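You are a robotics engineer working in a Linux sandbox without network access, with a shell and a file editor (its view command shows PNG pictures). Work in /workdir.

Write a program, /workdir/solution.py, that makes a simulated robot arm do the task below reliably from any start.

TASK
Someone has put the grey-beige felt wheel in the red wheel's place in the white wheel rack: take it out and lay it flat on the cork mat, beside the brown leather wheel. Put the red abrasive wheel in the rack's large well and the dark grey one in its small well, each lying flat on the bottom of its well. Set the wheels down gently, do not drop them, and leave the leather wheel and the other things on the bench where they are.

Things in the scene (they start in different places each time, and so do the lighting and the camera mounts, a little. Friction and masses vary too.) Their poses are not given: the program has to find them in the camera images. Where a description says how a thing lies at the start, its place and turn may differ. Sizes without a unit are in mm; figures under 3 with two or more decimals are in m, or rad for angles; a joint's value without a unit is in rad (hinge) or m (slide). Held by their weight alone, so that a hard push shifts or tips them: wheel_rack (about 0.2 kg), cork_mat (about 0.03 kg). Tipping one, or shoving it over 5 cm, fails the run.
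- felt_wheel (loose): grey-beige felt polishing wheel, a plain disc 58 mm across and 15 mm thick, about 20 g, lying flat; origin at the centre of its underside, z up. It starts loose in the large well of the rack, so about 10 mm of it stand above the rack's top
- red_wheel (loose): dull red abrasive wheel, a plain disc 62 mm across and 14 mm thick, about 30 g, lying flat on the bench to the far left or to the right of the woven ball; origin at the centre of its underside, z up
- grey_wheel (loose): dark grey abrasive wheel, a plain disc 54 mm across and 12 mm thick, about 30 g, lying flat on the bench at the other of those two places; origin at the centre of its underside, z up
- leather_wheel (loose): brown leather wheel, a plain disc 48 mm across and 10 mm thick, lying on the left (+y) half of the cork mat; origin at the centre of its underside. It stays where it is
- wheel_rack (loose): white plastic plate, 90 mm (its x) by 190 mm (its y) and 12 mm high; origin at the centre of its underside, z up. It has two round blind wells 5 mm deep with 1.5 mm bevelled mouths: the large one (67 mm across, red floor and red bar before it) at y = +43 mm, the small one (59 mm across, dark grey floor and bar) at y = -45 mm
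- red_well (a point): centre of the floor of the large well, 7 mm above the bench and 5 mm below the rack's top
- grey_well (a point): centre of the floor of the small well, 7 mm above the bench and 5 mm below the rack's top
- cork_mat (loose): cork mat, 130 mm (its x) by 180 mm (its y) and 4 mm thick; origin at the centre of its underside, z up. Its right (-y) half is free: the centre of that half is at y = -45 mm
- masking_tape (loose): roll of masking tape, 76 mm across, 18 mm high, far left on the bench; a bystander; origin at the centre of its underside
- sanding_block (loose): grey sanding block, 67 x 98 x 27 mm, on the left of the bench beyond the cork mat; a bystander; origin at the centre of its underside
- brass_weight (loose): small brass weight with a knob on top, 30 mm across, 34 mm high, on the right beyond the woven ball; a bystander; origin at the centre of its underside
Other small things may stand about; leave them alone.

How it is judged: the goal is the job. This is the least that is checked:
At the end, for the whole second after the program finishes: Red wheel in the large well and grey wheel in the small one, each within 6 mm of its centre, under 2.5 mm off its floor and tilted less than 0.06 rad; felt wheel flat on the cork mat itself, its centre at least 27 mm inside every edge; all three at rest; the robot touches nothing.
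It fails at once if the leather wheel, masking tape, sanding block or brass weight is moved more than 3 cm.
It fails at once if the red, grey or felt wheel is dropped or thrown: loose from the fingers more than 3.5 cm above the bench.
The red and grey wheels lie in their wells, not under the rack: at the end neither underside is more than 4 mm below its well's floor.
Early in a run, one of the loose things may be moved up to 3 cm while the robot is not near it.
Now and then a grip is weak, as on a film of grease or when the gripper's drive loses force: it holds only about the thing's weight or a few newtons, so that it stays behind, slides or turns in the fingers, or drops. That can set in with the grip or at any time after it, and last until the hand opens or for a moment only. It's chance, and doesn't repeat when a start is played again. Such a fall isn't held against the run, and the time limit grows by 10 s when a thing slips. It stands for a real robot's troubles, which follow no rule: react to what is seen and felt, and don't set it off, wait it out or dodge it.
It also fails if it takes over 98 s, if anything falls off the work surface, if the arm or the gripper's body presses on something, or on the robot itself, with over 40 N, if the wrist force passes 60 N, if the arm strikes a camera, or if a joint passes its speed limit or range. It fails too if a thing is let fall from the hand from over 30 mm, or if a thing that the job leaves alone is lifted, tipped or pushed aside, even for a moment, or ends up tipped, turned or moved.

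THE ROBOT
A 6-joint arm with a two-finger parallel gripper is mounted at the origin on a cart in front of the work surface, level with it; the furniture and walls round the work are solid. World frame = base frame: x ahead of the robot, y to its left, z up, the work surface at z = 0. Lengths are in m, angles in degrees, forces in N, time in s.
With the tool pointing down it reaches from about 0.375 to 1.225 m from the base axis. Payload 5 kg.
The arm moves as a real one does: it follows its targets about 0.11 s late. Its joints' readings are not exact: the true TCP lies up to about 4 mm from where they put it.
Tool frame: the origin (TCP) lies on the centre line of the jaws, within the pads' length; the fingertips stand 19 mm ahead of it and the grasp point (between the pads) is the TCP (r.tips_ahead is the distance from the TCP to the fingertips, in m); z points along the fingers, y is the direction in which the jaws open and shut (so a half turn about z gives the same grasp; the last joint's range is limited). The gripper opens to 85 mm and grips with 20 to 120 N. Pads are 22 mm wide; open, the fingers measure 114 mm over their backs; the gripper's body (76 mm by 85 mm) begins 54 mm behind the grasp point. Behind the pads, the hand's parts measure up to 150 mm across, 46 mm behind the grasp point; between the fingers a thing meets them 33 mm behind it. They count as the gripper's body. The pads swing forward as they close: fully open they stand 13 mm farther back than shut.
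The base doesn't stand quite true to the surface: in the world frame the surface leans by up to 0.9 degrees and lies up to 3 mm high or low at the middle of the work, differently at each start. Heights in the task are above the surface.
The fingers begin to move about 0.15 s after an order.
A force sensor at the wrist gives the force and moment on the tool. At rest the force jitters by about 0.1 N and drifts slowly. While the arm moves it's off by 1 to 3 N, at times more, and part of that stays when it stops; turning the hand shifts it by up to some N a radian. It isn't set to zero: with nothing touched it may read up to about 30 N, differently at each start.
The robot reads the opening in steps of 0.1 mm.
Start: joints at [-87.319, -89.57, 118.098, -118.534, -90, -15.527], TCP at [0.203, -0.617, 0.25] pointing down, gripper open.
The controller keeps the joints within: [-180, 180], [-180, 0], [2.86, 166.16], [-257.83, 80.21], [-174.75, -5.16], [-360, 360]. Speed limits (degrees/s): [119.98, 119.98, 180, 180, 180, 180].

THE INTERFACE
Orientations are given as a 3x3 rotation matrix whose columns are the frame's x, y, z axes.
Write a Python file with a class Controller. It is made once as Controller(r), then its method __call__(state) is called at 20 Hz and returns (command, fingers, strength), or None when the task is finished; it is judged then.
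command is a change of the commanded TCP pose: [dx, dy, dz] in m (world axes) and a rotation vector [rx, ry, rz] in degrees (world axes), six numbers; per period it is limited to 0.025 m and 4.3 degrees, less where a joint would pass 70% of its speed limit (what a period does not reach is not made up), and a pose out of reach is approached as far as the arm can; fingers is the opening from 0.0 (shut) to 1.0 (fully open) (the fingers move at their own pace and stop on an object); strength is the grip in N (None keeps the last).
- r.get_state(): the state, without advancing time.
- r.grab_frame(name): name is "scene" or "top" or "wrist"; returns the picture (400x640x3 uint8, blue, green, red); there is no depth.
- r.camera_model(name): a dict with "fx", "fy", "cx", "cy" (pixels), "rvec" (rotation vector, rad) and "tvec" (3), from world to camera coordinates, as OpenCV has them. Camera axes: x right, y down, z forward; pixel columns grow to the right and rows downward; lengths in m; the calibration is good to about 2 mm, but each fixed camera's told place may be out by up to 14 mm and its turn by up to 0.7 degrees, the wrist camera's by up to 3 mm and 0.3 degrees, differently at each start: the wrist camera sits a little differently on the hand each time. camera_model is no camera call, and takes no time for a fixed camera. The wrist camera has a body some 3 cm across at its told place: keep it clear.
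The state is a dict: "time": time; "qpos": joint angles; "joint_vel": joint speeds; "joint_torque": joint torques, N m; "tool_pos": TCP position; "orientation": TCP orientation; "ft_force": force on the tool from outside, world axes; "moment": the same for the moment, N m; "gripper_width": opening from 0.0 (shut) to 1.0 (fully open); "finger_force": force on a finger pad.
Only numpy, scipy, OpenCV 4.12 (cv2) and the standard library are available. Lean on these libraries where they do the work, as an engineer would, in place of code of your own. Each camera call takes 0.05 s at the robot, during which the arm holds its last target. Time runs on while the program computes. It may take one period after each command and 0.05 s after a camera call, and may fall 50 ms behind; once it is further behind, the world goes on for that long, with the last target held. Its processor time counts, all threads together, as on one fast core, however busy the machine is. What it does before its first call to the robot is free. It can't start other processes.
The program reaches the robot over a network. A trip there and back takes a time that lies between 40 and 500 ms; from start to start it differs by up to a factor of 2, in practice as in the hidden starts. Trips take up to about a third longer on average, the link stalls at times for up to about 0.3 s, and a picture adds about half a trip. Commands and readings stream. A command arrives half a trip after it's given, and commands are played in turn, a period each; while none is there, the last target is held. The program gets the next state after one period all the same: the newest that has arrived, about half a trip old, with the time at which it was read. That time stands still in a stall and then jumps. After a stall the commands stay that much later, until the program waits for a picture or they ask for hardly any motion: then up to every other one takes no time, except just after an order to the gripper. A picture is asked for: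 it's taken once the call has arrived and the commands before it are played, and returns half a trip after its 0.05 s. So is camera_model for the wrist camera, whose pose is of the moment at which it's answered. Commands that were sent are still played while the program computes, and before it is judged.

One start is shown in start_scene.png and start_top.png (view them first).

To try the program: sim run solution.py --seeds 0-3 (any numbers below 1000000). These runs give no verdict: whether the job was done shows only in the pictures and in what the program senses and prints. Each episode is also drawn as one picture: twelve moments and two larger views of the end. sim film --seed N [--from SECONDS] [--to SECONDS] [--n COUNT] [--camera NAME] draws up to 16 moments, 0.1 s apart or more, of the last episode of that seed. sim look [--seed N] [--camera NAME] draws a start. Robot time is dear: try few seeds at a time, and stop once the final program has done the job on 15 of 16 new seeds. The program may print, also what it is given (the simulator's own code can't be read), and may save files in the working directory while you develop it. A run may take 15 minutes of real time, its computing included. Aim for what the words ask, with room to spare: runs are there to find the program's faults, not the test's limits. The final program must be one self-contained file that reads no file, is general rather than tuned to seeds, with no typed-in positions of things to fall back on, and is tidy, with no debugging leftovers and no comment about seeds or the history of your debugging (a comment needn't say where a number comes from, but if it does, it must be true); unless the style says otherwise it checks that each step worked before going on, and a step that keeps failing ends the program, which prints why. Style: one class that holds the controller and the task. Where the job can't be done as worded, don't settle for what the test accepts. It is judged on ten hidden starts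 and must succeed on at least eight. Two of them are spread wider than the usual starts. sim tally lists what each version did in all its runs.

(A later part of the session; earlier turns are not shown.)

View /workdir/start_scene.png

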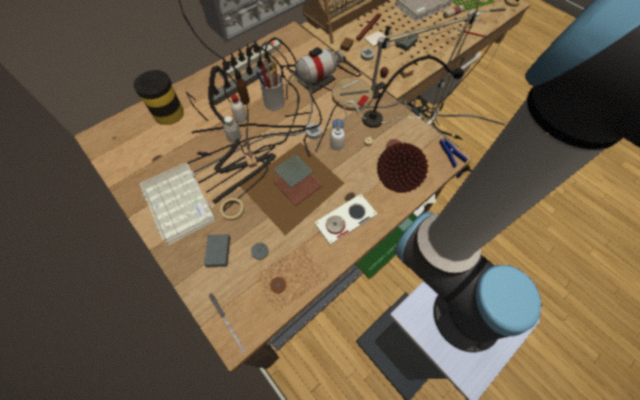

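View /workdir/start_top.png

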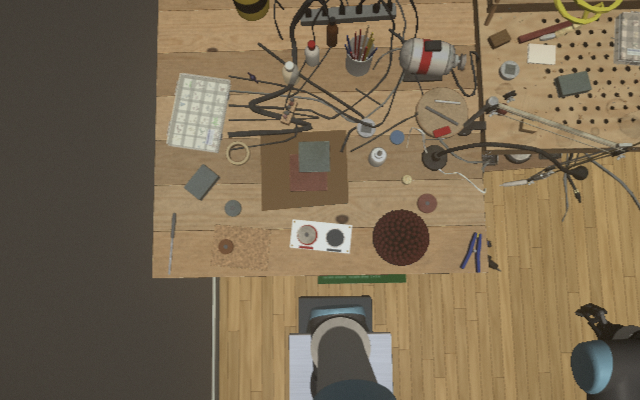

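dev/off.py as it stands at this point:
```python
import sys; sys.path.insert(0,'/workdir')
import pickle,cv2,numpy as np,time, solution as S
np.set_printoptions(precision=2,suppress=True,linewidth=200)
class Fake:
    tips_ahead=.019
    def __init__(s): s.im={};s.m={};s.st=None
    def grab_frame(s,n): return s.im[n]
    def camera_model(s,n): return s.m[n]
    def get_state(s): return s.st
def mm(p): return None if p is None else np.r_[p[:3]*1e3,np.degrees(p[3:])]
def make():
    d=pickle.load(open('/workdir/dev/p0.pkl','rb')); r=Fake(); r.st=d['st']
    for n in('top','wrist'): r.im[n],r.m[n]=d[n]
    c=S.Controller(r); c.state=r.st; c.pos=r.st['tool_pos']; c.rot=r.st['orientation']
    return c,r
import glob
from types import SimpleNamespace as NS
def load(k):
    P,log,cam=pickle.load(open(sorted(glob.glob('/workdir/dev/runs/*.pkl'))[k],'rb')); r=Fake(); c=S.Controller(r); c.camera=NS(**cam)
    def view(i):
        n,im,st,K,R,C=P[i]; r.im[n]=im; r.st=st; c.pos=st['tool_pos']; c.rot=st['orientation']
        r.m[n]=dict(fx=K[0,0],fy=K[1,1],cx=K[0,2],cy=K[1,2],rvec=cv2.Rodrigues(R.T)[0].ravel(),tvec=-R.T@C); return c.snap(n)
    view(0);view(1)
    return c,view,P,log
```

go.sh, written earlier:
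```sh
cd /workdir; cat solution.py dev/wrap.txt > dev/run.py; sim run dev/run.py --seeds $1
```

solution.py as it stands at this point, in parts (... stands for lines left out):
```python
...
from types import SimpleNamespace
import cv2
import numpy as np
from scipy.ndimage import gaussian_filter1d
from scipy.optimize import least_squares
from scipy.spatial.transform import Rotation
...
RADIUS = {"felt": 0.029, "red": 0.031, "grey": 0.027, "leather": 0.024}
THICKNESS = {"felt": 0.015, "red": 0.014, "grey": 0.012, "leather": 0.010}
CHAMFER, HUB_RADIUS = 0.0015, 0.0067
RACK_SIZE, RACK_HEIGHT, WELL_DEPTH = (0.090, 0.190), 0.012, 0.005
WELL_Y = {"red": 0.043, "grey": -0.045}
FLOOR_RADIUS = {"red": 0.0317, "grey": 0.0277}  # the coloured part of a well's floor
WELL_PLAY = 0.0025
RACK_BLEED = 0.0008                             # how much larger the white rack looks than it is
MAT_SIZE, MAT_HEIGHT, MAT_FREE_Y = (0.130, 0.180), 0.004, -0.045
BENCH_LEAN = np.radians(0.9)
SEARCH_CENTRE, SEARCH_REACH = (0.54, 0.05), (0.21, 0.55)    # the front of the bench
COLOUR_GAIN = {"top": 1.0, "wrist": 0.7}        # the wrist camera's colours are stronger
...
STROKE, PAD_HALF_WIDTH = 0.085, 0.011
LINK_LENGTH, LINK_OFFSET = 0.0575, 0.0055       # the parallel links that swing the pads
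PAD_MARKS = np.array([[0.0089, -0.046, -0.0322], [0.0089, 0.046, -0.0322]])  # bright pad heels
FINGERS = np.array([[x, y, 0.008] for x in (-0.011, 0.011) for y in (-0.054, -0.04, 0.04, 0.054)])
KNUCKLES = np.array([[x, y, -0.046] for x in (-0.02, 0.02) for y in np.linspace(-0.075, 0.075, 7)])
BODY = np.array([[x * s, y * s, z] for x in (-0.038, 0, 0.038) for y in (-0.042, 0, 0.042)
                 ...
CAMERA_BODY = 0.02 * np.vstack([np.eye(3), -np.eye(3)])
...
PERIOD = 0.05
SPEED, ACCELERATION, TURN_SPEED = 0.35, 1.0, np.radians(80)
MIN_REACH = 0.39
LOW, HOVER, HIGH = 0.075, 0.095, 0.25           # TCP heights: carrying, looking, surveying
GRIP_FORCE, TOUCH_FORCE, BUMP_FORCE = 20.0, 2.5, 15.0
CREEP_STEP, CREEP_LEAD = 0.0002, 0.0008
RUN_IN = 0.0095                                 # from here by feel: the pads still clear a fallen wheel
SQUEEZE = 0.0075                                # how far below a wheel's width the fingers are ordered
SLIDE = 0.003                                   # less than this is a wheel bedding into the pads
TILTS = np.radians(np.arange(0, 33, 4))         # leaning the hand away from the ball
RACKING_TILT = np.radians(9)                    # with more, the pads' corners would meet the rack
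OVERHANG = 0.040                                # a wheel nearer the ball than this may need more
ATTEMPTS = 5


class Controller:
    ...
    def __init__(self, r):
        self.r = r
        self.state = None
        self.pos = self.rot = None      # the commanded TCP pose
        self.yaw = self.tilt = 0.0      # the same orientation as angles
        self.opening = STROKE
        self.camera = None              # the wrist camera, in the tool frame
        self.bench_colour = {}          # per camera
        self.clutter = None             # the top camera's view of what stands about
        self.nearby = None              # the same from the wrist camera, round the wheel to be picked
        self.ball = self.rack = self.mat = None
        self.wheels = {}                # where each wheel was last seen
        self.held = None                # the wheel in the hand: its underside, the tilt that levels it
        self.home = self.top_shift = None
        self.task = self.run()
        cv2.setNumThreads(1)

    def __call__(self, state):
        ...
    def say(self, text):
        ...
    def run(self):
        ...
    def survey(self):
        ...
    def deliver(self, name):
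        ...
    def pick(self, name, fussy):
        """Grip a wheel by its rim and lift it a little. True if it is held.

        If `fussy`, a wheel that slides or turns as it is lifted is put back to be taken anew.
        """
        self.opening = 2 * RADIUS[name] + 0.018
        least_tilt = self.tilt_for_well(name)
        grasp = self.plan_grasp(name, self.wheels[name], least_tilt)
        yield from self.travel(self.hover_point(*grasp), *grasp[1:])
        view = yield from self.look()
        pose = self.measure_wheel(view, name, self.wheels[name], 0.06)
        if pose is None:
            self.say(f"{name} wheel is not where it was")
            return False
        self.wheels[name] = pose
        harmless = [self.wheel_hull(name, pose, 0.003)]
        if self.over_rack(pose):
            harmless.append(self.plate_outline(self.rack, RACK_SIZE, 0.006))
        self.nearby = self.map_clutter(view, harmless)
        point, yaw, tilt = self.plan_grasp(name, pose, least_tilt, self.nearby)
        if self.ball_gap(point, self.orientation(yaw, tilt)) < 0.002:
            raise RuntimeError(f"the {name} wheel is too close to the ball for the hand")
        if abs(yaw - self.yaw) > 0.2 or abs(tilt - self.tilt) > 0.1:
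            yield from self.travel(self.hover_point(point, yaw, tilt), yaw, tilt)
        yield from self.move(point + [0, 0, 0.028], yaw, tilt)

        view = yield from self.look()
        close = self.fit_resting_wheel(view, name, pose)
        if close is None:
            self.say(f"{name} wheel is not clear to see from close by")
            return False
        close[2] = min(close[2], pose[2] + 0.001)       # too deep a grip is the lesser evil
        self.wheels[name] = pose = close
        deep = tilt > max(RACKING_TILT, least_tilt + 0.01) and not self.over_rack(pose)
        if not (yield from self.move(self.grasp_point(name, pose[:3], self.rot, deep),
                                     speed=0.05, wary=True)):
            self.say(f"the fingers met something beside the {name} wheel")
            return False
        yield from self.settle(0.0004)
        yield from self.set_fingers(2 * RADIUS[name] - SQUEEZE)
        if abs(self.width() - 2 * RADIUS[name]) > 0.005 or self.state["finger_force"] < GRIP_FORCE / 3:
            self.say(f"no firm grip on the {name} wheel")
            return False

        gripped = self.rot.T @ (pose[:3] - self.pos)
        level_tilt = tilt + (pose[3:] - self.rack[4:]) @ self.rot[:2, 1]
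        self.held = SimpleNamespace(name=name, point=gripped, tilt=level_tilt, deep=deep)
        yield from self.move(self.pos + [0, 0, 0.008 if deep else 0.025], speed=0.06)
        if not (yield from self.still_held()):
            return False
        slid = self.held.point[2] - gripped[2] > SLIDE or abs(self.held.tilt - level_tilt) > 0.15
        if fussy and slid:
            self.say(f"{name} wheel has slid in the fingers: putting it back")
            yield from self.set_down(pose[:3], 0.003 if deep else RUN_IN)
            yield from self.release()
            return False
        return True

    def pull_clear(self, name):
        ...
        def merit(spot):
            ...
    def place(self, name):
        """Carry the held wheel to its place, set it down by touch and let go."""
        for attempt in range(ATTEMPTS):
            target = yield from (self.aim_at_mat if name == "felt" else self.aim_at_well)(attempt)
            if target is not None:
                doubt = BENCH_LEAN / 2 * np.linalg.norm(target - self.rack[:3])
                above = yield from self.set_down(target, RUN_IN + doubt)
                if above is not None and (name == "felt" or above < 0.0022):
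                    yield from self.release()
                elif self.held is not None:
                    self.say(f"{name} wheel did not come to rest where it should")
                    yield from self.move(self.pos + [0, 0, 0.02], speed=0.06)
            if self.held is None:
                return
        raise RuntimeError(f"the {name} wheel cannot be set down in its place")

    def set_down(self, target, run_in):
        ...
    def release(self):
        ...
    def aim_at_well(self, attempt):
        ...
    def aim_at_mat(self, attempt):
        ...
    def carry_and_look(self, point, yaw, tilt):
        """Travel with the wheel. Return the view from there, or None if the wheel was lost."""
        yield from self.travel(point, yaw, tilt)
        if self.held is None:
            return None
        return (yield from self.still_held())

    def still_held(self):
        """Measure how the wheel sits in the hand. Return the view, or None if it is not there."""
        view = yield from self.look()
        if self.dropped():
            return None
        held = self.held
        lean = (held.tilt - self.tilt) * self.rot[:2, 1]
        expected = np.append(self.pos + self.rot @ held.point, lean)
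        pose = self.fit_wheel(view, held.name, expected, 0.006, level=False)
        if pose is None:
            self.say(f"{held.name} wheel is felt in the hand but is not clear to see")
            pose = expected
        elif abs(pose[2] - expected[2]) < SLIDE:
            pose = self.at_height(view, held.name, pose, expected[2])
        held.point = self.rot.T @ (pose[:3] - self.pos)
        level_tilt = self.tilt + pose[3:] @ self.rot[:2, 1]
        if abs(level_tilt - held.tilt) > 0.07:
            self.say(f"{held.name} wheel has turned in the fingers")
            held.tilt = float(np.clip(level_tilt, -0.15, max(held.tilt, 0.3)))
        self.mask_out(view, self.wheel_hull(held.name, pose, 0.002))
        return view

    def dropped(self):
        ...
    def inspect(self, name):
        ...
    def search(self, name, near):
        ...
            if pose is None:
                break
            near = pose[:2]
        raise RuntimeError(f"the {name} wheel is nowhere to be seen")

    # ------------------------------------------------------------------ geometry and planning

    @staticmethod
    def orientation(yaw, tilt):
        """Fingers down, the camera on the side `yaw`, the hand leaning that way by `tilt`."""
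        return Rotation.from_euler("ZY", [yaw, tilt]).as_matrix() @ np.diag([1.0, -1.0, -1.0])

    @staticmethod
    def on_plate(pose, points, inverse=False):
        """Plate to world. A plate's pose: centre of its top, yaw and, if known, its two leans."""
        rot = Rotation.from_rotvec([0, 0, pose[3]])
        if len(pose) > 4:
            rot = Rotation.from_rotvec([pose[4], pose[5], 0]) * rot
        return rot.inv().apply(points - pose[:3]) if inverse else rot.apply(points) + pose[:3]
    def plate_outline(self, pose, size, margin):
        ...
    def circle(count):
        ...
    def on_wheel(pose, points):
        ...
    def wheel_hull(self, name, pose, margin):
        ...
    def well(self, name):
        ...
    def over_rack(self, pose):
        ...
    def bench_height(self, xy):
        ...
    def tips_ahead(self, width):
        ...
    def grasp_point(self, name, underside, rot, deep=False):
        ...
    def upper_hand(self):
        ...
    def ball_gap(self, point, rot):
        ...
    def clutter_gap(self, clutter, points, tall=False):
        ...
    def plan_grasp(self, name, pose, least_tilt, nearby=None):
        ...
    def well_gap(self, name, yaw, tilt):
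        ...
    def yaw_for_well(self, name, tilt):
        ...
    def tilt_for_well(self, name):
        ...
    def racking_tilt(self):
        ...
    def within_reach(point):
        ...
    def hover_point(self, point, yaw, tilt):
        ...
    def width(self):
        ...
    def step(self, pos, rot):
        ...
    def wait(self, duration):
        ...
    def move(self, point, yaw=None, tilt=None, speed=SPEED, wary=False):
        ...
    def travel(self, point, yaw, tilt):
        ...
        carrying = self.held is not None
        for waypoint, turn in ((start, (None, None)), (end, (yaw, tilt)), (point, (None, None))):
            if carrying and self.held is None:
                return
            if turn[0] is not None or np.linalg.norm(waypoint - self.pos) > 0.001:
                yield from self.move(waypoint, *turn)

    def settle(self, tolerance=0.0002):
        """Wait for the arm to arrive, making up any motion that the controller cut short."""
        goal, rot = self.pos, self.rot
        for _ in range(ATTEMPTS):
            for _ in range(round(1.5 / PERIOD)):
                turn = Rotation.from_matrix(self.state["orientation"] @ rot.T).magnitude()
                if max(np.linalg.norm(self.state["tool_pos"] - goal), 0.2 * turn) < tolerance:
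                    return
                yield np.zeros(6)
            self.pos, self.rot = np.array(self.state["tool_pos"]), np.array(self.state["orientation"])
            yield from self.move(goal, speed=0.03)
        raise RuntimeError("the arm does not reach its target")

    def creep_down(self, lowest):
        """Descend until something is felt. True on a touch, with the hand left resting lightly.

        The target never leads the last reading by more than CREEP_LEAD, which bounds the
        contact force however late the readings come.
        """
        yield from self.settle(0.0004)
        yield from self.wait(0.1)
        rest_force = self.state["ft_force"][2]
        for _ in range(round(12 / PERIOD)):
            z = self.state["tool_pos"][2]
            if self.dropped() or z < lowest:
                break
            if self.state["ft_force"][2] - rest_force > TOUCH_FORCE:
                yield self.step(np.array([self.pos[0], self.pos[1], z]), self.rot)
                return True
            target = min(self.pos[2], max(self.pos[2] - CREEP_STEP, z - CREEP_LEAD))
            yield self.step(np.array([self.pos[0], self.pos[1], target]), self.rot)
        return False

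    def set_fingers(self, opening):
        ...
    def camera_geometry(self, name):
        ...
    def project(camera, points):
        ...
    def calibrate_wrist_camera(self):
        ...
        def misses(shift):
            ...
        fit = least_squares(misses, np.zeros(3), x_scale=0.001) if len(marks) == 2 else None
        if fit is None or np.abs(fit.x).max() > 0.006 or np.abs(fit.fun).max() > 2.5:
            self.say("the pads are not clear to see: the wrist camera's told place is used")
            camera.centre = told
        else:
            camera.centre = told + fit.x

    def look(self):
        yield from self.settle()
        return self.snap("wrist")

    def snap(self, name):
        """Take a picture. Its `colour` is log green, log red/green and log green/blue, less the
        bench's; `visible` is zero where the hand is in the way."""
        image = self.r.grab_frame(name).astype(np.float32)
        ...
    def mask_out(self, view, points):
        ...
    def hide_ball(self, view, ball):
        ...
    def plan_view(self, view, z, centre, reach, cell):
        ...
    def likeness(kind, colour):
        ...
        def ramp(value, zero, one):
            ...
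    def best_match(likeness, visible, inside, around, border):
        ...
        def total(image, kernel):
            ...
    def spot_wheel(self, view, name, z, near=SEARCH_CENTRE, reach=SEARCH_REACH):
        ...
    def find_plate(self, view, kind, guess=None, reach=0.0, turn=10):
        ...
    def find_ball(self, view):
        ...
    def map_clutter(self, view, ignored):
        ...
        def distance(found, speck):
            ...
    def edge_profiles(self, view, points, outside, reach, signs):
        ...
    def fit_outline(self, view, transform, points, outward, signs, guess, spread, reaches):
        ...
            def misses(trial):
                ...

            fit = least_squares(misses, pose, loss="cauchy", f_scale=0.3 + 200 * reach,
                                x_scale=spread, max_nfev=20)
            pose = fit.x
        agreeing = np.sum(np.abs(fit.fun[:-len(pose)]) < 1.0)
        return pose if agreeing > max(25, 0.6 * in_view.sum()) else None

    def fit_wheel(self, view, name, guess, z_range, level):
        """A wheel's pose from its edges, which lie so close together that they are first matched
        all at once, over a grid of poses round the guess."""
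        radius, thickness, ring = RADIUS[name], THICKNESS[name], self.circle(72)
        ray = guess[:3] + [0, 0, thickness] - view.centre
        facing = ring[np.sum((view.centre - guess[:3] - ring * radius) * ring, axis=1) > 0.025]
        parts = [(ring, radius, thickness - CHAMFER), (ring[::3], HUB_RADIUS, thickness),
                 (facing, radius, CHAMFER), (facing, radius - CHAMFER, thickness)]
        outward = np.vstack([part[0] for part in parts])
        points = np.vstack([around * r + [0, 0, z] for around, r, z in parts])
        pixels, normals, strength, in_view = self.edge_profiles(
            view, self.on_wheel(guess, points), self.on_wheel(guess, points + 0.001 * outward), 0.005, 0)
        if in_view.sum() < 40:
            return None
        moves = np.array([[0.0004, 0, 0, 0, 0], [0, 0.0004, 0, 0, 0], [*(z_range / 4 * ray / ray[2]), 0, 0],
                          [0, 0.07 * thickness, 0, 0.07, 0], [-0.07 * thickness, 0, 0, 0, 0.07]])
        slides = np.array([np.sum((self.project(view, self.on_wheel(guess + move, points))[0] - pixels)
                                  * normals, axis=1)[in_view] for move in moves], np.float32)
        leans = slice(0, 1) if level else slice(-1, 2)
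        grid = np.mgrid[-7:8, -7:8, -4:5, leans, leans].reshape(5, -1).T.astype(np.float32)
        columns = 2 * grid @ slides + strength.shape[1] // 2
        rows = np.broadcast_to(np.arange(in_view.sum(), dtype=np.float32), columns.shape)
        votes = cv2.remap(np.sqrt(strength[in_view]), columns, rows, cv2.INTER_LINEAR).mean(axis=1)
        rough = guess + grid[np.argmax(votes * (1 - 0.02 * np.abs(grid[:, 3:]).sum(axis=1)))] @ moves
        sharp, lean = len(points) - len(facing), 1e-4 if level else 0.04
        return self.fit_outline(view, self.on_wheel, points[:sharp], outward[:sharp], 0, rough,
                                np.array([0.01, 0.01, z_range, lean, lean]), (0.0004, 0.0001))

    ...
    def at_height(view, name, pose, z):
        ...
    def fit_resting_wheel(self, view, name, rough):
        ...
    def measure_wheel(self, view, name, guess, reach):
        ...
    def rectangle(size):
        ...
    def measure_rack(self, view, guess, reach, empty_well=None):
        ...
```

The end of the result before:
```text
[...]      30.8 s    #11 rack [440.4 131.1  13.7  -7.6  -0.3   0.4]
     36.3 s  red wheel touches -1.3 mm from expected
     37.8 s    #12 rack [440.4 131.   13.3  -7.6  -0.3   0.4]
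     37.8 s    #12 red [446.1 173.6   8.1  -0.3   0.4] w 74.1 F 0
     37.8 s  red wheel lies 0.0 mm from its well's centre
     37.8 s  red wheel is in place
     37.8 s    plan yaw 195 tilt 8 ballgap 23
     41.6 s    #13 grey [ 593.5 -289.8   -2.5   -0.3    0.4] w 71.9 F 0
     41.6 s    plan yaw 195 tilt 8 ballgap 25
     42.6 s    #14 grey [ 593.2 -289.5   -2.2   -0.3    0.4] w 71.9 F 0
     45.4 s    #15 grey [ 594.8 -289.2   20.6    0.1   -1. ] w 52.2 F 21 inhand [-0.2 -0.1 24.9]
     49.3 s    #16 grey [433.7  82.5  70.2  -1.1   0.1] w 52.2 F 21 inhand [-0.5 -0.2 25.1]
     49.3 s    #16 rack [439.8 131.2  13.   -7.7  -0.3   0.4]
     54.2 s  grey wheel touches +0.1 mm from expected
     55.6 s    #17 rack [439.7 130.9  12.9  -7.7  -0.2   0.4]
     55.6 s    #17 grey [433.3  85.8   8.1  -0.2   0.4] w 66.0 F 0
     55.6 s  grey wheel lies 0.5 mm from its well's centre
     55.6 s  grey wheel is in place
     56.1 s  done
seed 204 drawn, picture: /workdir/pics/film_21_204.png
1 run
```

```bash
cd /workdir/dev; cat > t_h.py <<'E'
from off import *
n=len(glob.glob('runs/*.pkl'))
for k,L in((n-1,[(4,'felt',21.3),(9,'red',20.3),(10,'red',20.3),(11,'red',25),(15,'grey',22.5),(16,'grey',22.5)]),(n-2,[(4,'felt',21.3),(9,'grey',21.1),(10,'grey',21.1),(14,'red',21.7),(15,'red',21.7)])):
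    c,view,P,log=load(k)
    for i,nm,z in L:
        o=[]
        for mode in range(3):
            v=view(i)
            if mode==1:
                for sd in(-1,1): c.mask_out(v,c.pos+np.array([[x,sd*y,zz] for x in(-.016,.016) for y in(S.RADIUS[nm]-.005,.05) for zz in(.006,.016)])@c.rot.T)
            p=c.fit_wheel(v,nm,np.r_[c.pos+c.rot[:,2]*z/1e3,0,0],.006,mode==2)
            o.append(None if p is None else np.r_[(c.rot.T@(p[:3]-c.pos))[[0,2]]*1e3-[0,z],np.degrees(p[3:]@c.rot[:2,1])])
        print(k,i,nm,*o)
E
python3 t_h.py
```

```text
10 4 felt [-0.42  1.49 -1.01] [-0.5   1.6  -1.09] [ 0.43  0.44 -0.  ]
10 9 red [-0.32  1.2  -0.84] [-0.46  1.39 -0.99] [ 0.44  0.19 -0.  ]
10 10 red [-0.5   1.32 -1.11] [-0.57  1.44 -1.19] [ 0.45  0.12 -0.  ]
10 11 red [-0.28  1.45 -0.82] [-0.48  1.73 -1.04] [ 0.35  0.61 -0.  ]
10 15 grey [-0.24  2.39 -0.99] [-0.65  3.01 -1.33] [ 0.84  0.78 -0.  ]
10 16 grey [-0.46  2.56 -1.14] [-0.73  2.96 -1.38] [ 0.79  0.73 -0.  ]
9 4 felt [-0.73  1.72 -1.61] [-0.83  1.85 -1.7 ] [ 0.69 -0.06 -0.  ]
9 9 grey [-0.91  1.83 -1.97] [-1.18  2.2  -2.25] [ 0.64 -0.27 -0.  ]
9 10 grey [-0.99  1.94 -2.01] [-1.1   2.11 -2.12] [ 0.6  -0.21 -0.  ]
9 14 red [-0.09  2.3  -0.33] [-0.36  2.68 -0.53] [ 0.33  1.72 -0.  ]
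9 15 red [-0.28  2.53 -0.46] [-0.36  2.65 -0.5 ] [ 0.25  1.81 -0.  ]
```

```bash
cd /workdir; python3 - <<'E'
s=open('solution.py').read()
def R(a,b):
    global s
    assert s.count(a)==1,(s.count(a),a)
    s=s.replace(a,b)
R("SLIDE = 0.003                                   # less than this is a wheel bedding into the pads","SLIDE = 0.0035                                  # the least slide in the fingers that sight can tell")
R("""                if above is not None and (name == "felt" or above < 0.0022):
                    yield from self.release()
""","""                seated = above is not None and (name == "felt" or above < 0.003)
                if above is not None and not seated and (yield from self.still_held()):
                    # An early touch is the well's rim, unless the wheel has slid down the pads.
                    seated = (self.pos + self.rot @ self.held.point - target)[2] < 0.0015
                if seated:
                    yield from self.release()
""")
R("""            yield from self.move(self.pos + [0, 0, 0.02], speed=0.06)
            if self.held is None:""","""            yield from self.move(self.pos + [0, 0, 0.02], speed=0.06)
            if self.held is None:""")
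R("""                yield self.step(np.array([self.pos[0], self.pos[1], z]), self.rot)
                return True""","""                yield self.step(np.array([self.pos[0], self.pos[1], z]), self.rot)
                return True""")
R("""    def still_held(self):
        \"\"\"Measure how the wheel sits in the hand. Return the view, or None if it is not there.\"\"\"
        view = yield from self.look()
""","""    def still_held(self, tolerance=0.0002):
        \"\"\"Measure how the wheel sits in the hand. Return the view, or None if it is not there.\"\"\"
        view = yield from self.look(tolerance)
""")
R("(yield from self.still_held()):\n                    # An","(yield from self.still_held(0.001)):\n                    # An")
R("""    def look(self):
        yield from self.settle()
""","""    def look(self, tolerance=0.0002):
        yield from self.settle(tolerance)
""")
R("def settle(self, tolerance=0.0002):","def settle(self, tolerance):")
R("        self.nearby = None              #","        self.nearby = None              #")
open('solution.py','w').write(s)
E
sim run solution.py --seeds 300-303; sim run solution.py --seeds 304-307
```

```text
seed 300: ran (51.47 s, 1.65 s of it while the program computed)
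  peaks (forces smoothed over 0.04 s; joint_speed as a share of its limit): {'wrist_N': 15.24, 'joint_speed': 0.41}
  printed:
     16.0 s  felt wheel touches +1.0 mm from expected
     17.5 s  felt wheel is in place
     29.9 s  grey wheel touches +0.3 mm from expected
     31.3 s  grey wheel lies 0.0 mm from its well's centre
     31.3 s  grey wheel is in place
     48.2 s  red wheel touches +0.3 mm from expected
     49.6 s  red wheel lies 0.6 mm from its well's centre
     49.6 s  red wheel is in place
     50.1 s  done
seed 301: ran (69.33 s, 2.25 s of it while the program computed)
  peaks (forces smoothed over 0.04 s; joint_speed as a share of its limit): {'wrist_N': 16.48, 'joint_speed': 0.59}
  printed:
     18.0 s  felt wheel touches +3.6 mm from expected
     19.5 s  felt wheel is in place
     35.4 s  grey wheel touches +0.4 mm from expected
     36.8 s  grey wheel lies 0.6 mm from its well's centre
     36.8 s  grey wheel is in place
     56.0 s  red wheel touches +1.0 mm from expected
     57.5 s  searching for the red wheel
     67.9 s  giving up: the red wheel is nowhere to be seen
seed 302: ran (71.78 s, 2.43 s of it while the program computed)
  peaks (forces smoothed over 0.04 s; joint_speed as a share of its limit): {'wrist_N': 11.92, 'joint_speed': 0.44}
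  printed:
     19.5 s  felt wheel touches -3.7 mm from expected
     21.0 s  felt wheel is in place
     38.0 s  grey wheel touches +0.2 mm from expected
     39.3 s  grey wheel lies 0.3 mm from its well's centre
     39.3 s  grey wheel is in place
     55.8 s  red wheel touches +0.2 mm from expected
     57.4 s  red wheel lies 1.4 mm from its well's centre
     68.5 s  red wheel touches -0.8 mm from expected
     69.9 s  red wheel lies 0.5 mm from its well's centre
     69.9 s  red wheel is in place
     70.4 s  done
seed 303: ran (63.33 s, 1.95 s of it while the program computed)
  peaks (forces smoothed over 0.04 s; joint_speed as a share of its limit): {'wrist_N': 17.96, 'joint_speed': 0.54}
  printed:
     18.6 s  felt wheel touches +2.6 mm from expected
     20.4 s  felt wheel is in place
     32.6 s  red wheel touches -0.6 mm from expected
     34.2 s  red wheel lies 0.1 mm from its well's centre
     34.2 s  red wheel is in place
     43.7 s  grey wheel slipped out
     46.0 s  grey wheel lies 400.3 mm from its well's centre
     59.9 s  grey wheel touches -0.0 mm from expected
     61.5 s  grey wheel lies 0.3 mm from its well's centre
     61.5 s  grey wheel is in place
     61.9 s  done
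seed 300 drawn, picture: /workdir/pics/film_25_300.png
seed 301 drawn, picture: /workdir/pics/film_25_301.png
seed 302 drawn, picture: /workdir/pics/film_25_302.png
seed 303 drawn, picture: /workdir/pics/film_25_303.png
4 run
seed 304: ran (49.99 s, 1.68 s of it while the program computed)
  peaks (forces smoothed over 0.04 s; joint_speed as a share of its limit): {'wrist_N': 13.29, 'joint_speed': 0.44}
  printed:
     16.0 s  felt wheel touches +2.0 mm from expected
     17.3 s  felt wheel is in place
     29.2 s  red wheel touches -0.1 mm from expected
     30.5 s  red wheel lies 0.3 mm from its well's centre
     30.5 s  red wheel is in place
     46.8 s  grey wheel touches +0.1 mm from expected
     48.2 s  grey wheel lies 0.3 mm from its well's centre
     48.2 s  grey wheel is in place
     48.6 s  done
seed 305: ran (61.62 s, 2.08 s of it while the program computed)
  peaks (forces smoothed over 0.04 s; joint_speed as a share of its limit): {'wrist_N': 15.2, 'joint_speed': 0.4}
  printed:
     15.8 s  felt wheel touches +2.9 mm from expected
     17.3 s  felt wheel is in place
     29.6 s  grey wheel touches -0.5 mm from expected
     31.0 s  grey wheel lies 0.4 mm from its well's centre
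     31.0 s  grey wheel is in place
     47.0 s  red wheel touches +0.1 mm from expected
     48.3 s  red wheel lies 1.8 mm from its well's centre
     58.4 s  red wheel touches -0.0 mm from expected
     59.8 s  red wheel lies 0.7 mm from its well's centre
     59.8 s  red wheel is in place
     60.2 s  done
seed 306: ran (55.44 s, 1.64 s of it while the program computed)
  peaks (forces smoothed over 0.04 s; joint_speed as a share of its limit): {'wrist_N': 13.74, 'joint_speed': 0.41}
  printed:
     18.8 s  felt wheel touches +1.1 mm from expected
     20.4 s  felt wheel is in place
     33.0 s  grey wheel touches +0.0 mm from expected
     34.4 s  grey wheel lies 0.2 mm from its well's centre
     34.4 s  grey wheel is in place
     52.1 s  red wheel touches -0.5 mm from expected
     53.6 s  red wheel lies 0.2 mm from its well's centre
     53.6 s  red wheel is in place
     54.0 s  done
seed 307: ran (55.38 s, 1.68 s of it while the program computed)
  peaks (forces smoothed over 0.04 s; joint_speed as a share of its limit): {'wrist_N': 15.19, 'joint_speed': 0.53}
  printed:
     18.1 s  felt wheel touches +0.8 mm from expected
     19.6 s  felt wheel is in place
     32.8 s  grey wheel touches +0.1 mm from expected
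     34.3 s  grey wheel lies 0.4 mm from its well's centre
     34.3 s  grey wheel is in place
     51.9 s  red wheel touches +0.6 mm from expected
     53.5 s  red wheel lies 0.4 mm from its well's centre
     53.5 s  red wheel is in place
     54.0 s  done
seed 304 drawn, picture: /workdir/pics/film_29_304.png
seed 305 drawn, picture: /workdir/pics/film_29_305.png
seed 306 drawn, picture: /workdir/pics/film_29_306.png
seed 307 drawn, picture: /workdir/pics/film_29_307.png
4 run
```

```bash
cd /workdir; bash dev/go.sh 301 | grep -v plan | tail -18;  bash dev/go.sh 305 | grep -v plan | tail -22; cd dev; python3 - <<'E'
from off import *
out=[]
for k in(-2,-1):
    c,view,P,log=load(k)
    for i in range(14,20):
        if i<len(P): im=P[i][1].copy(); cv2.putText(im,str(i),(5,25),0,.8,(255,255,255),2)
        else: im=P[0][1]*0
        out.append(im)
cv2.imwrite('../z.png',np.vstack([np.hstack(out[i:i+3]) for i in range(0,12,3)]))
E
```

View /workdir/z.png

```text
     36.8 s    #11 grey [437.9 -25.5   5.9 -13.6   1.8] w 66.0 F 0
     36.8 s  grey wheel lies 0.7 mm from its well's centre
     36.8 s  grey wheel is in place
     41.3 s    #12 red [ 433.8 -309.8   -3.    -0.4    1.1] w 80.0 F 0
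     44.1 s    #13 red [ 434.  -309.8   -2.8   -0.4    1.1] w 80.0 F 0
     46.8 s    #14 red [ 433.8 -308.4   20.4    0.9    0.9] w 60.4 F 22 inhand [ 0.1  0.  23.7]
     51.5 s    #15 red [420.1  56.7  71.5  -0.8  -0.9] w 60.4 F 22 inhand [ 0.  -0.1 23.7]
     51.5 s    #15 rack [429.6  18.1  10.6  12.3  -0.5   1.1]
     56.1 s  red wheel touches +1.0 mm from expected
     57.6 s    #16 rack [429.6  17.9  10.4  12.3  -0.5   1.1]
     57.6 s  searching for the red wheel
     58.9 s    #17 rack [428.1  17.5  10.6  12.3  -0.5   1.1]
     65.0 s    #19 rack [428.7  20.4  10.2  12.3  -0.5   1.1]
     65.0 s    #19 red None w 74.1 F 0
     65.0 s    #19 red None w 74.1 F 0
     68.0 s  giving up: the red wheel is nowhere to be seen
seed 301 drawn, picture: /workdir/pics/film_30_301.png
1 run
     42.5 s    #15 red [429.5 100.6  73.1  -1.6   0.4] w 60.4 F 22 inhand [-0.9 -0.1 21.9]
     42.5 s    #15 rack [431.9  58.7   9.9   1.8   0.3   0. ]
     46.9 s  red wheel touches +0.1 mm from expected
     48.2 s    #16 rack [431.7  58.5   9.7   1.8   0.3   0. ]
     48.2 s    #16 red None w 74.1 F 0
     48.2 s    #16 red [430.7 103.3   8.4  -2.1   0.7] w 74.1 F 0
     48.2 s  red wheel lies 1.8 mm from its well's centre
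     49.0 s    #17 rack [431.8  58.6   9.6   1.7   0.3   0. ]
     49.0 s    #17 red None w 80.0 F 0
     49.0 s    #17 red [430.8 103.2   8.2  -2.6   0.7] w 80.0 F 0
     49.9 s    #18 red [430.6 101.2   4.8   0.3   0. ] w 80.0 F 0
     52.5 s    #19 red [430.5 100.6  28.1  -0.3   0.4] w 60.4 F 22 inhand [-0.5 -0.1 22. ]
     53.6 s    #20 red [430.4 101.   73.   -0.4   0.4] w 60.4 F 22 inhand [-0.6 -0.1 22. ]
     53.6 s    #20 rack [431.7  58.7   9.9   1.7   0.3   0. ]
     58.2 s  red wheel touches -0.0 mm from expected
     59.7 s    #21 rack [431.7  58.5   9.7   1.7   0.3   0.1]
     59.7 s    #21 red [430.2 100.9   4.9   0.3   0.1] w 74.1 F 0
     59.7 s  red wheel lies 0.7 mm from its well's centre
     59.7 s  red wheel is in place
     60.2 s  done
seed 305 drawn, picture: /workdir/pics/film_31_305.png
1 run
```

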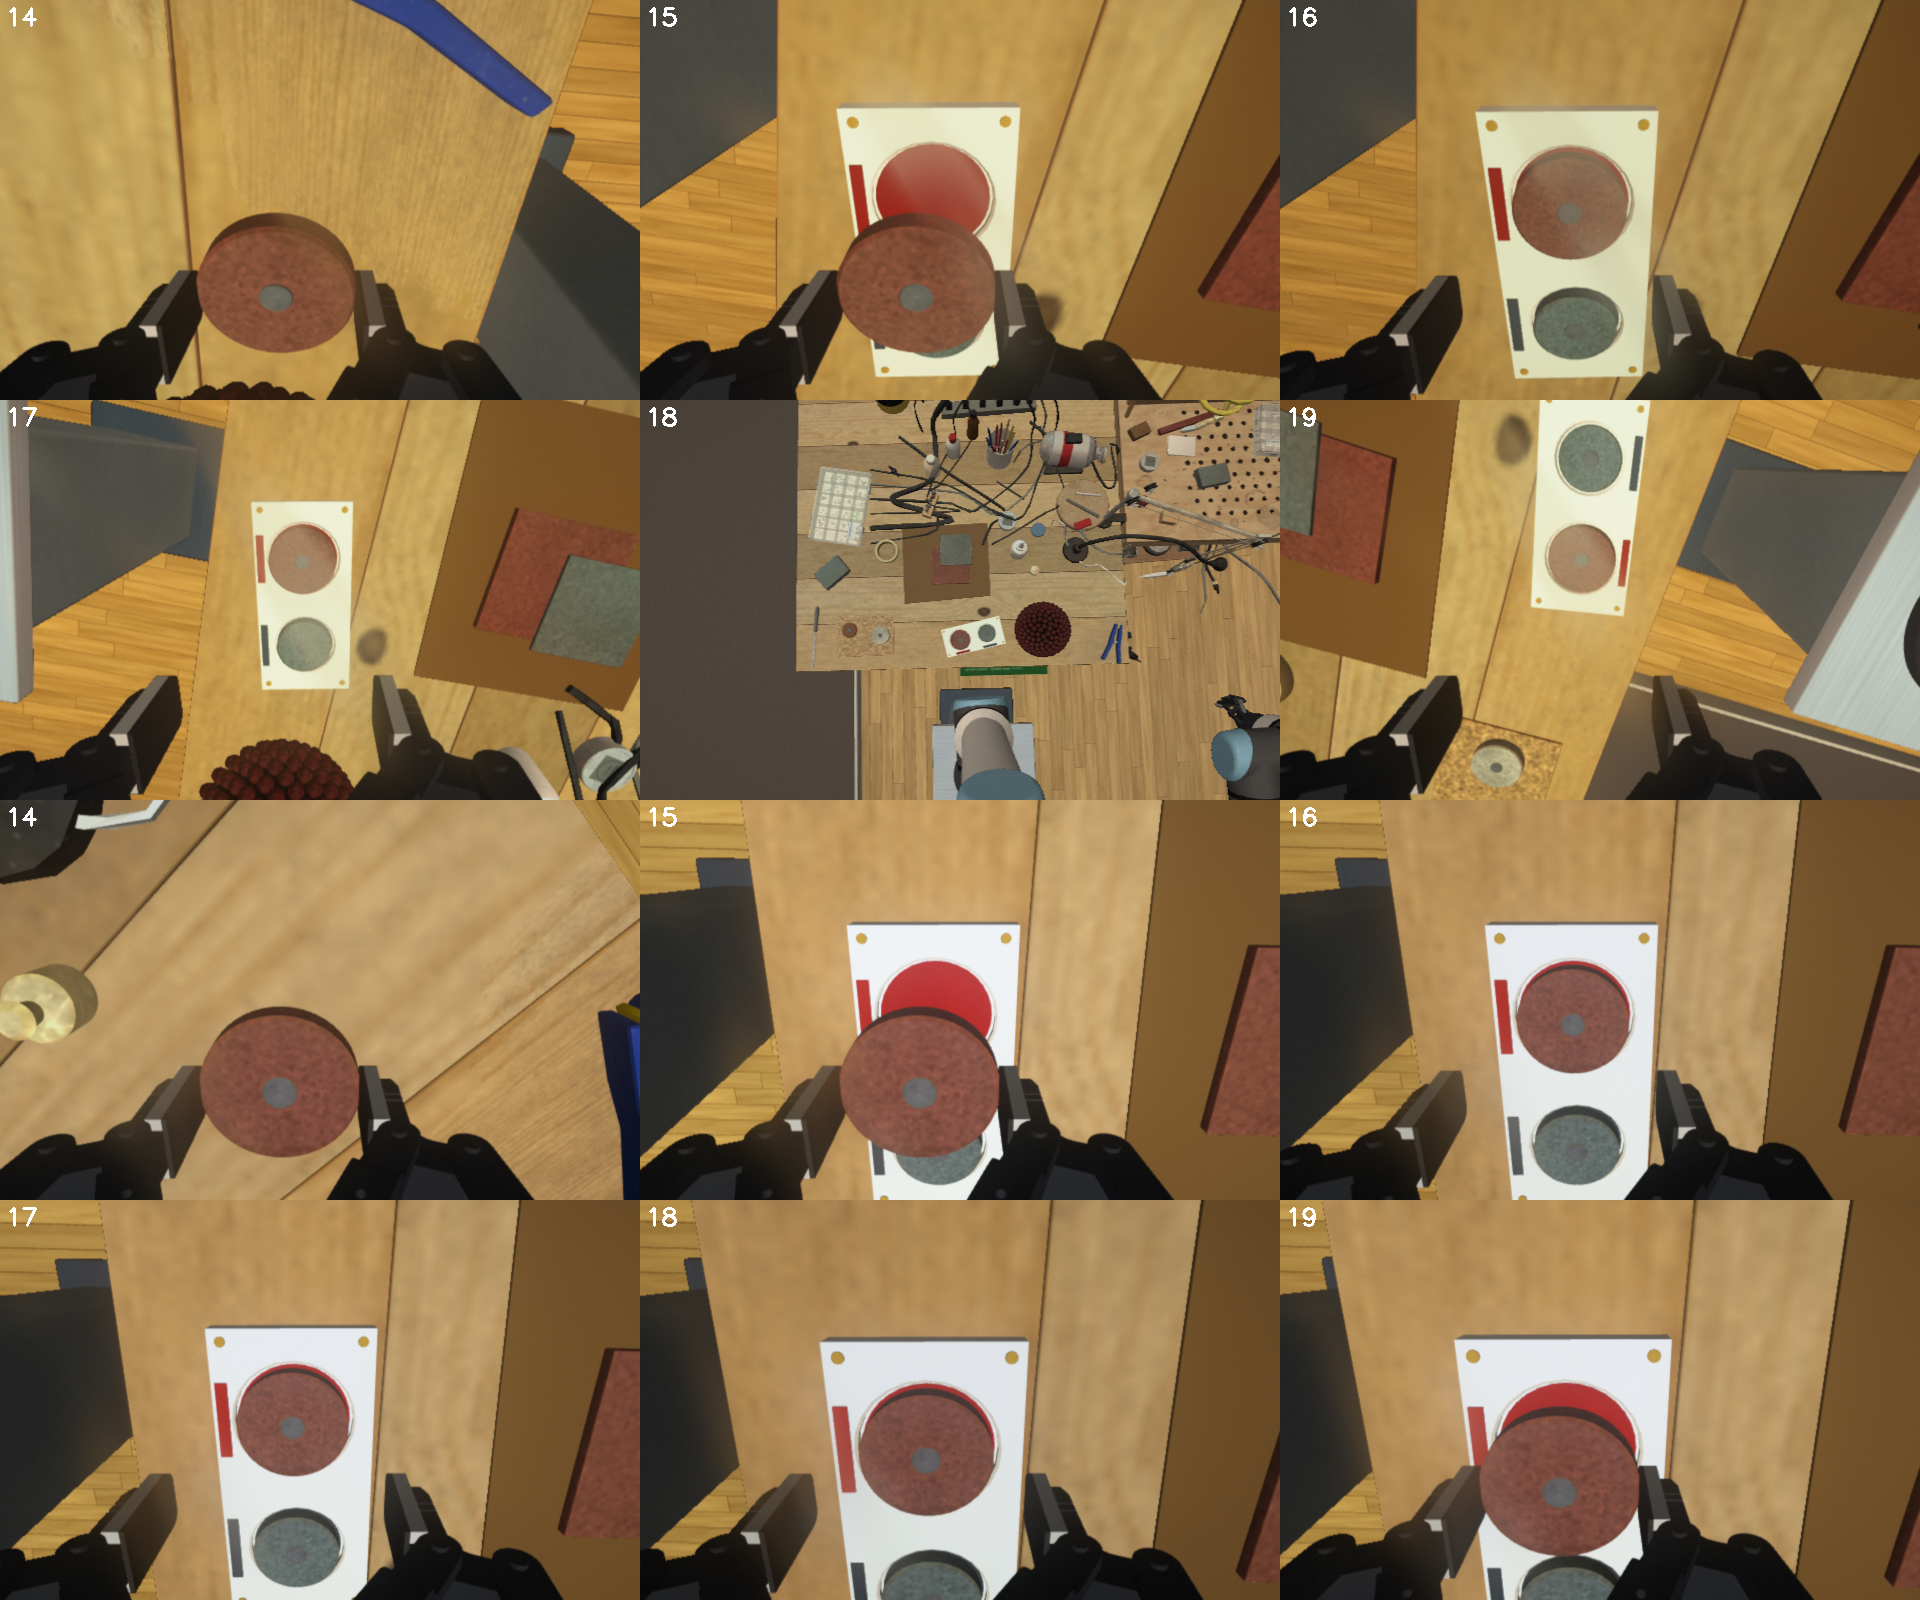

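```bash
cd /workdir/dev; cat > mkset.py <<'E'
from off import *
out=[];tiles=[]
for k in range(1,len(glob.glob('runs/*.pkl'))):
    c,view,P,log=load(k); rack=c.measure_rack(view(1),c.find_plate(view(0),'rack'),.07); last=None
    for i in range(2,len(P)):
        st=P[i][2]
        if P[i][0]!='wrist' or st['finger_force']>1 or st['gripper_width']<.75 or np.linalg.norm(st['tool_pos'][:2]-rack[:2])>.09: continue
        v=view(i); rk=c.measure_rack(v,rack,.03)
        if rk is None: print('no rack',k,i); continue
        rack=c.rack=rk
        for w in S.WELL_Y:
            px=c.project(v,c.well(w)+c.circle(12)*.036)[0]
            if px.min()<0 or px[:,1].max()>398 or (k in(1,3) and i>6): continue
            a,b=px.min(0).astype(int)-5,px.max(0).astype(int)+5; a=np.maximum(a,0)
            t=cv2.resize(P[i][1][a[1]:b[1],a[0]:b[0]],(130,130)); cv2.putText(t,str(len(out)),(0,14),0,.55,(255,0,0),2); tiles.append(t); out.append((k,i,w,rk))
pickle.dump(out,open('set.pkl','wb'))
while len(tiles)%14: tiles.append(tiles[0]*0)
cv2.imwrite('../z.png',np.vstack([np.hstack(tiles[i:i+14]) for i in range(0,len(tiles),14)]))
E
python3 mkset.py
```

View /workdir/z.png

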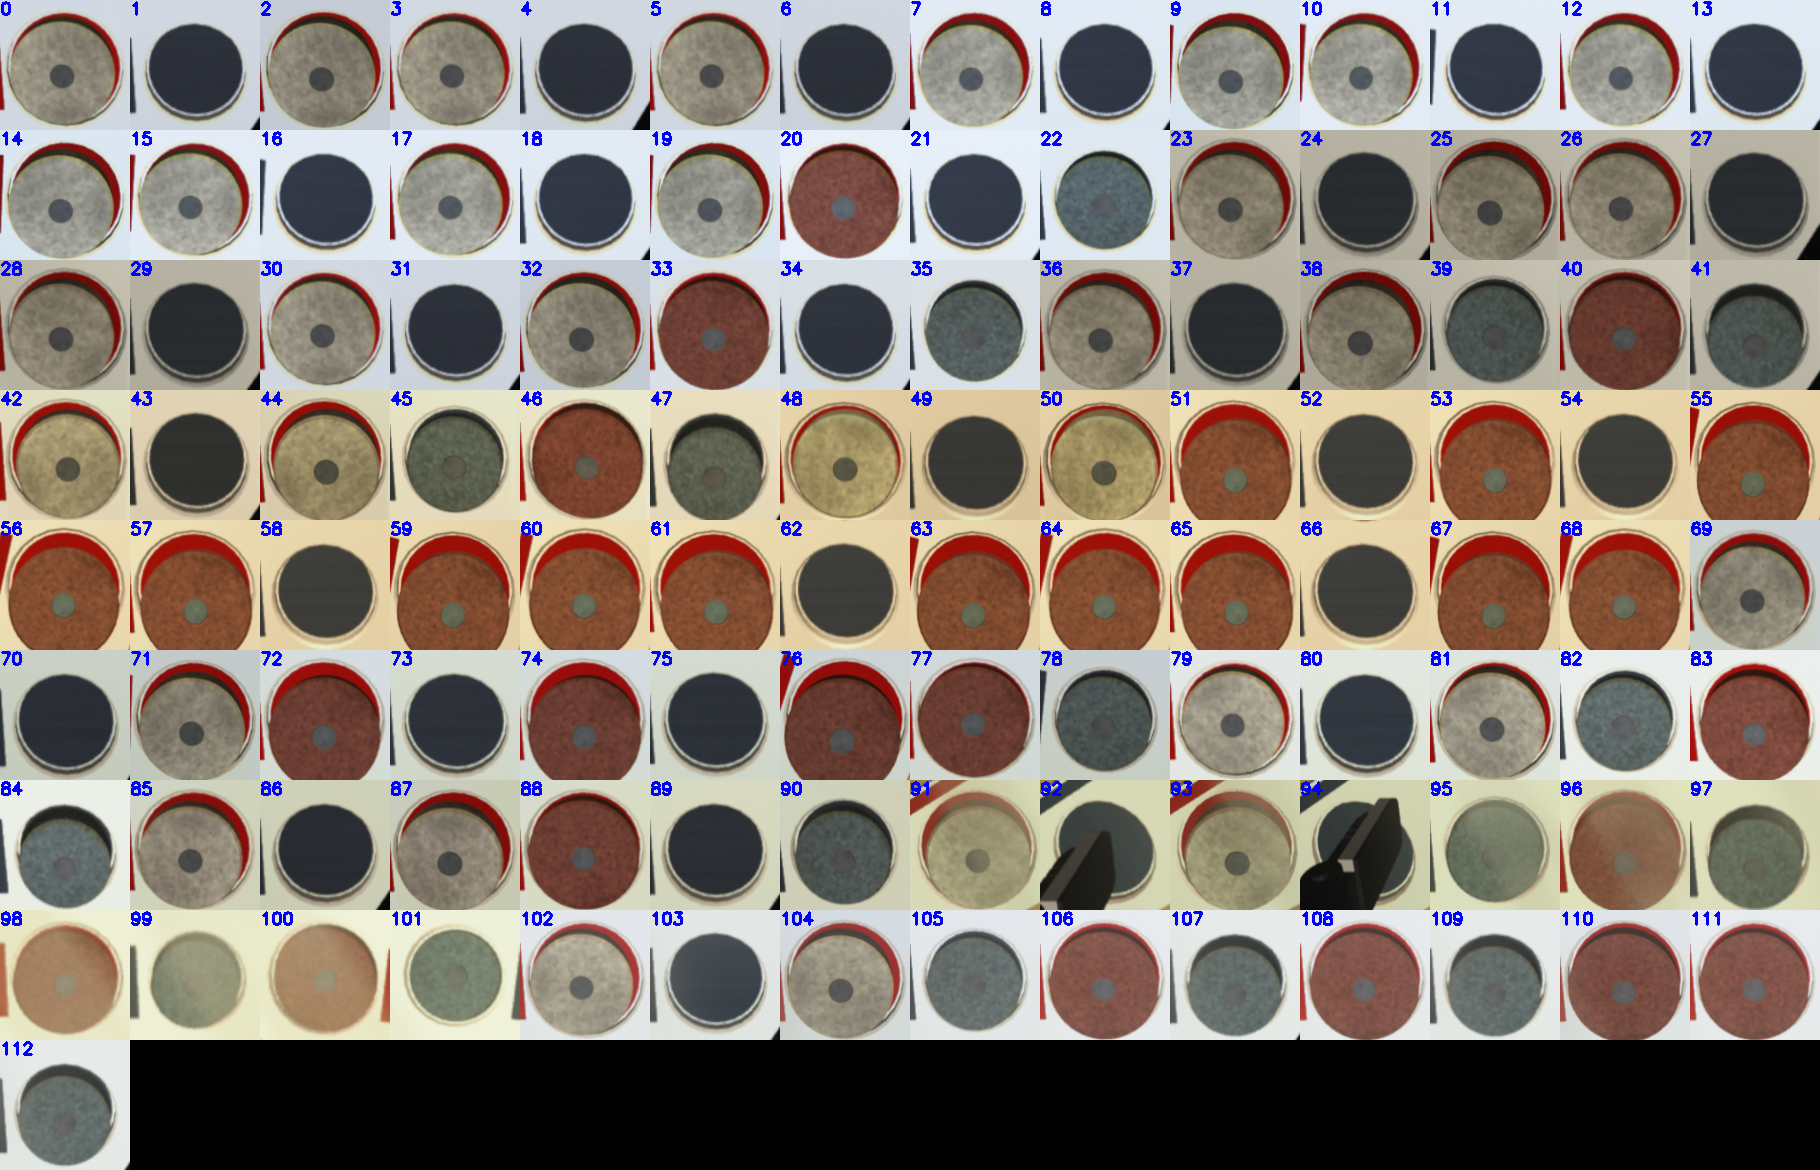

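```bash
cd /workdir; python3 - <<'E'
s=open('solution.py').read()
def R(a,b):
    global s
    assert s.count(a)==1,(s.count(a),a)
    s=s.replace(a,b)
i=s.index("    def fit_wheel"); print(s[i:s.index("    @staticmethod\n    def rectangle")])
E
cd dev; cat > t_s.py <<'E'
from off import *
import sys
felt=[0,2,3,5,7,9,10,12,14,15,17,19,23,25,26,28,30,32,36,38,42,44,48,50,69,71,79,81,85,87,91,93,102,104]
red=[20,33,40,46,77,83,88,96,98,100,106,108,110,111]; grey=[22,35,39,41,45,47,78,82,84,90,95,97,99,101,105,107,109,112]; lean=[51,53,55,56,57,59,60,61,63,64,65,67,68,72,74,76]
D=pickle.load(open('set.pkl','rb')); cache={}; V=[]
for j,(k,i,w,rk) in enumerate(D):
    if k not in cache: cache={k:load(k)}
    c,view,_,_=cache[k]; v=view(i); V.append((j,c,v,w,rk,c.pos))
def kind(j): return 'felt' if j in felt else 'red' if j in red else 'grey' if j in grey else 'lean' if j in lean else 'empty'
def search(c,v,name,guess,f,hub,foot):
    R,T,C=S.RADIUS[name],S.THICKNESS[name],S.CHAMFER; ring=c.circle(72); facing=ring[np.sum((v.centre-guess[:3]-ring*R)*ring,axis=1)>.025]
    parts=[(ring,R,T-C),(ring[::hub],S.HUB_RADIUS,T),(facing,R-C,T)]+[(facing,R,C)]*foot
    o=np.vstack([p[0] for p in parts]); P=np.vstack([a*r+[0,0,z] for a,r,z in parts])
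    px,nr,st,iv=c.edge_profiles(v,c.on_wheel(guess,P),c.on_wheel(guess,P+.001*o),.006,0)
    mv=np.array([[.0003,0,0,0,0],[0,.0003,0,0,0]]); sl=np.array([np.sum((c.project(v,c.on_wheel(guess+m,P))[0]-px)*nr,axis=1)[iv] for m in mv],np.float32)
    g=np.mgrid[-17:18,-17:18].reshape(2,-1).T.astype(np.float32); col=2*g@sl+st.shape[1]//2; row=np.broadcast_to(np.arange(iv.sum(),dtype=np.float32),col.shape)
    vo=cv2.remap(f(st[iv]).astype(np.float32),col,row,1); b=vo.mean(1).argmax(); n=iv[:72].sum()
    return g[b]*.3,vo[b].mean(),vo[b,n:n+iv[72:72+72//hub].sum()].mean()
if __name__=='__main__':
  for nm,f,hub,foot in(('sqrt',np.sqrt,3,1),('sqrt h1',np.sqrt,1,1),('sat4 h2',lambda s:s/(s+4),2,1),('sat4 h1',lambda s:s/(s+4),1,1),('sat8 h1',lambda s:s/(s+8),1,1)):
    res={}
    for j,c,v,w,rk,_ in V:
        c.rack=rk; k=kind(j); name={'lean':'red','empty':'grey'}.get(k,k)
        d,a,h=search(c,v,name,np.r_[c.well(w),rk[4:]],f,hub,foot); res.setdefault(k,[]).append([np.hypot(*d),a,h])
    print(nm)
    for k,x in res.items(): x=np.array(x); print('  ',k,x[:,0].round(1),'vote',x[:,1:].min(0),x[:,1:].max(0))
E
python3 t_s.py
```

```text
    def fit_wheel(self, view, name, guess, z_range, level):
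        """A wheel's pose from its edges, which lie so close together that they are first matched
        all at once, over a grid of poses round the guess."""
        radius, thickness, ring = RADIUS[name], THICKNESS[name], self.circle(72)
        ray = guess[:3] + [0, 0, thickness] - view.centre
        facing = ring[np.sum((view.centre - guess[:3] - ring * radius) * ring, axis=1) > 0.025]
        parts = [(ring, radius, thickness - CHAMFER), (ring[::3], HUB_RADIUS, thickness),
                 (facing, radius, CHAMFER), (facing, radius - CHAMFER, thickness)]
        outward = np.vstack([part[0] for part in parts])
        points = np.vstack([around * r + [0, 0, z] for around, r, z in parts])
        pixels, normals, strength, in_view = self.edge_profiles(
            view, self.on_wheel(guess, points), self.on_wheel(guess, points + 0.001 * outward), 0.005, 0)
        if in_view.sum() < 40:
            return None
        moves = np.array([[0.0004, 0, 0, 0, 0], [0, 0.0004, 0, 0, 0], [*(z_range / 4 * ray / ray[2]), 0, 0],
                          [0, 0.07 * thickness, 0, 0.07, 0], [-0.07 * thickness, 0, 0, 0, 0.07]])
        slides = np.array([np.sum((self.project(view, self.on_wheel(guess + move, points))[0] - pixels)
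                                  * normals, axis=1)[in_view] for move in moves], np.float32)
        leans = slice(0, 1) if level else slice(-1, 2)
        grid = np.mgrid[-7:8, -7:8, -4:5, leans, leans].reshape(5, -1).T.astype(np.float32)
        columns = 2 * grid @ slides + strength.shape[1] // 2
        rows = np.broadcast_to(np.arange(in_view.sum(), dtype=np.float32), columns.shape)
        votes = cv2.remap(np.sqrt(strength[in_view]), columns, rows, cv2.INTER_LINEAR).mean(axis=1)
        rough = guess + grid[np.argmax(votes * (1 - 0.02 * np.abs(grid[:, 3:]).sum(axis=1)))] @ moves
        sharp, lean = len(points) - len(facing), 1e-4 if level else 0.04
        return self.fit_outline(view, self.on_wheel, points[:sharp], outward[:sharp], 0, rough,
                                np.array([0.01, 0.01, z_range, lean, lean]), (0.0004, 0.0001))

    @staticmethod
    def at_height(view, name, pose, z):
        """The pose slid along the line of sight until the wheel's underside is at height z."""
        ray = pose[:3] + [0, 0, THICKNESS[name]] - view.centre
        return pose + np.append(ray * (z - pose[2]) / ray[2], [0, 0])

    def fit_resting_wheel(self, view, name, rough):
        """A wheel's pose, given what it lies on. In a well, the rack tells its height."""
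        rough = np.append(rough[:3], self.rack[4:])
        for well in map(self.well, WELL_Y):
            seated = self.at_height(view, name, rough, well[2])
            if np.linalg.norm(seated[:2] - well[:2]) < 0.008:
                pose = self.fit_wheel(view, name, seated, 0.00002, level=True)
                if pose is not None:
                    return pose
        if self.over_rack(rough):       # on a well's rim, or on the other wheel
            tries = [(self.rack[2] - 0.002, 0.004, False), (self.rack[2] + 0.006, 0.004, False)]
        else:
            tries = [(rough[2], 0.008, True), (rough[2], 0.010, False)]
        for z, z_range, level in tries:
            pose = self.fit_wheel(view, name, self.at_height(view, name, rough, z), z_range, level)
            if pose is not None:
                return pose
        return None

    def measure_wheel(self, view, name, guess, reach):
        """Find a wheel near a guess, after measuring the rack afresh if it is close by."""
        if np.linalg.norm(self.pos[:2] - self.rack[:2]) < 0.09:
            rack = self.measure_rack(view, self.rack, 0.04)
            self.rack = self.rack if rack is None else rack
        rough = self.spot_wheel(view, name, guess[2], guess[:2], reach)
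        return None if rough is None else self.fit_resting_wheel(view, name, rough)


/workdir/dev/t_s.py:18: RuntimeWarning: Mean of empty slice.
  return g[b]*.3,vo[b].mean(),vo[b,n:n+iv[72:72+72//hub].sum()].mean()
numpy/_core/_methods.py:144: RuntimeWarning: invalid value encountered in divide
  ret = ret.dtype.type(ret / rcount)
Traceback (most recent call last):
  File "/workdir/dev/t_s.py", line 24, in <module>
    d,a,h=search(c,v,name,np.r_[c.well(w),rk[4:]],f,hub,foot); res.setdefault(k,[]).append([np.hypot(*d),a,h])
          ~~~~~~^^^^^^^^^^^^^^^^^^^^^^^^^^^^^^^^^^^^^^^^^^^^^
  File "/workdir/dev/t_s.py", line 17, in search
    vo=cv2.remap(f(st[iv]).astype(np.float32),col,row,1); b=vo.mean(1).argmax(); n=iv[:72].sum()
cv2.error: OpenCV(4.12.0) /io/opencv/modules/imgproc/src/imgwarp.cpp:1703: error: (-215:Assertion failed) !_map1.empty() in function 'remap'
```

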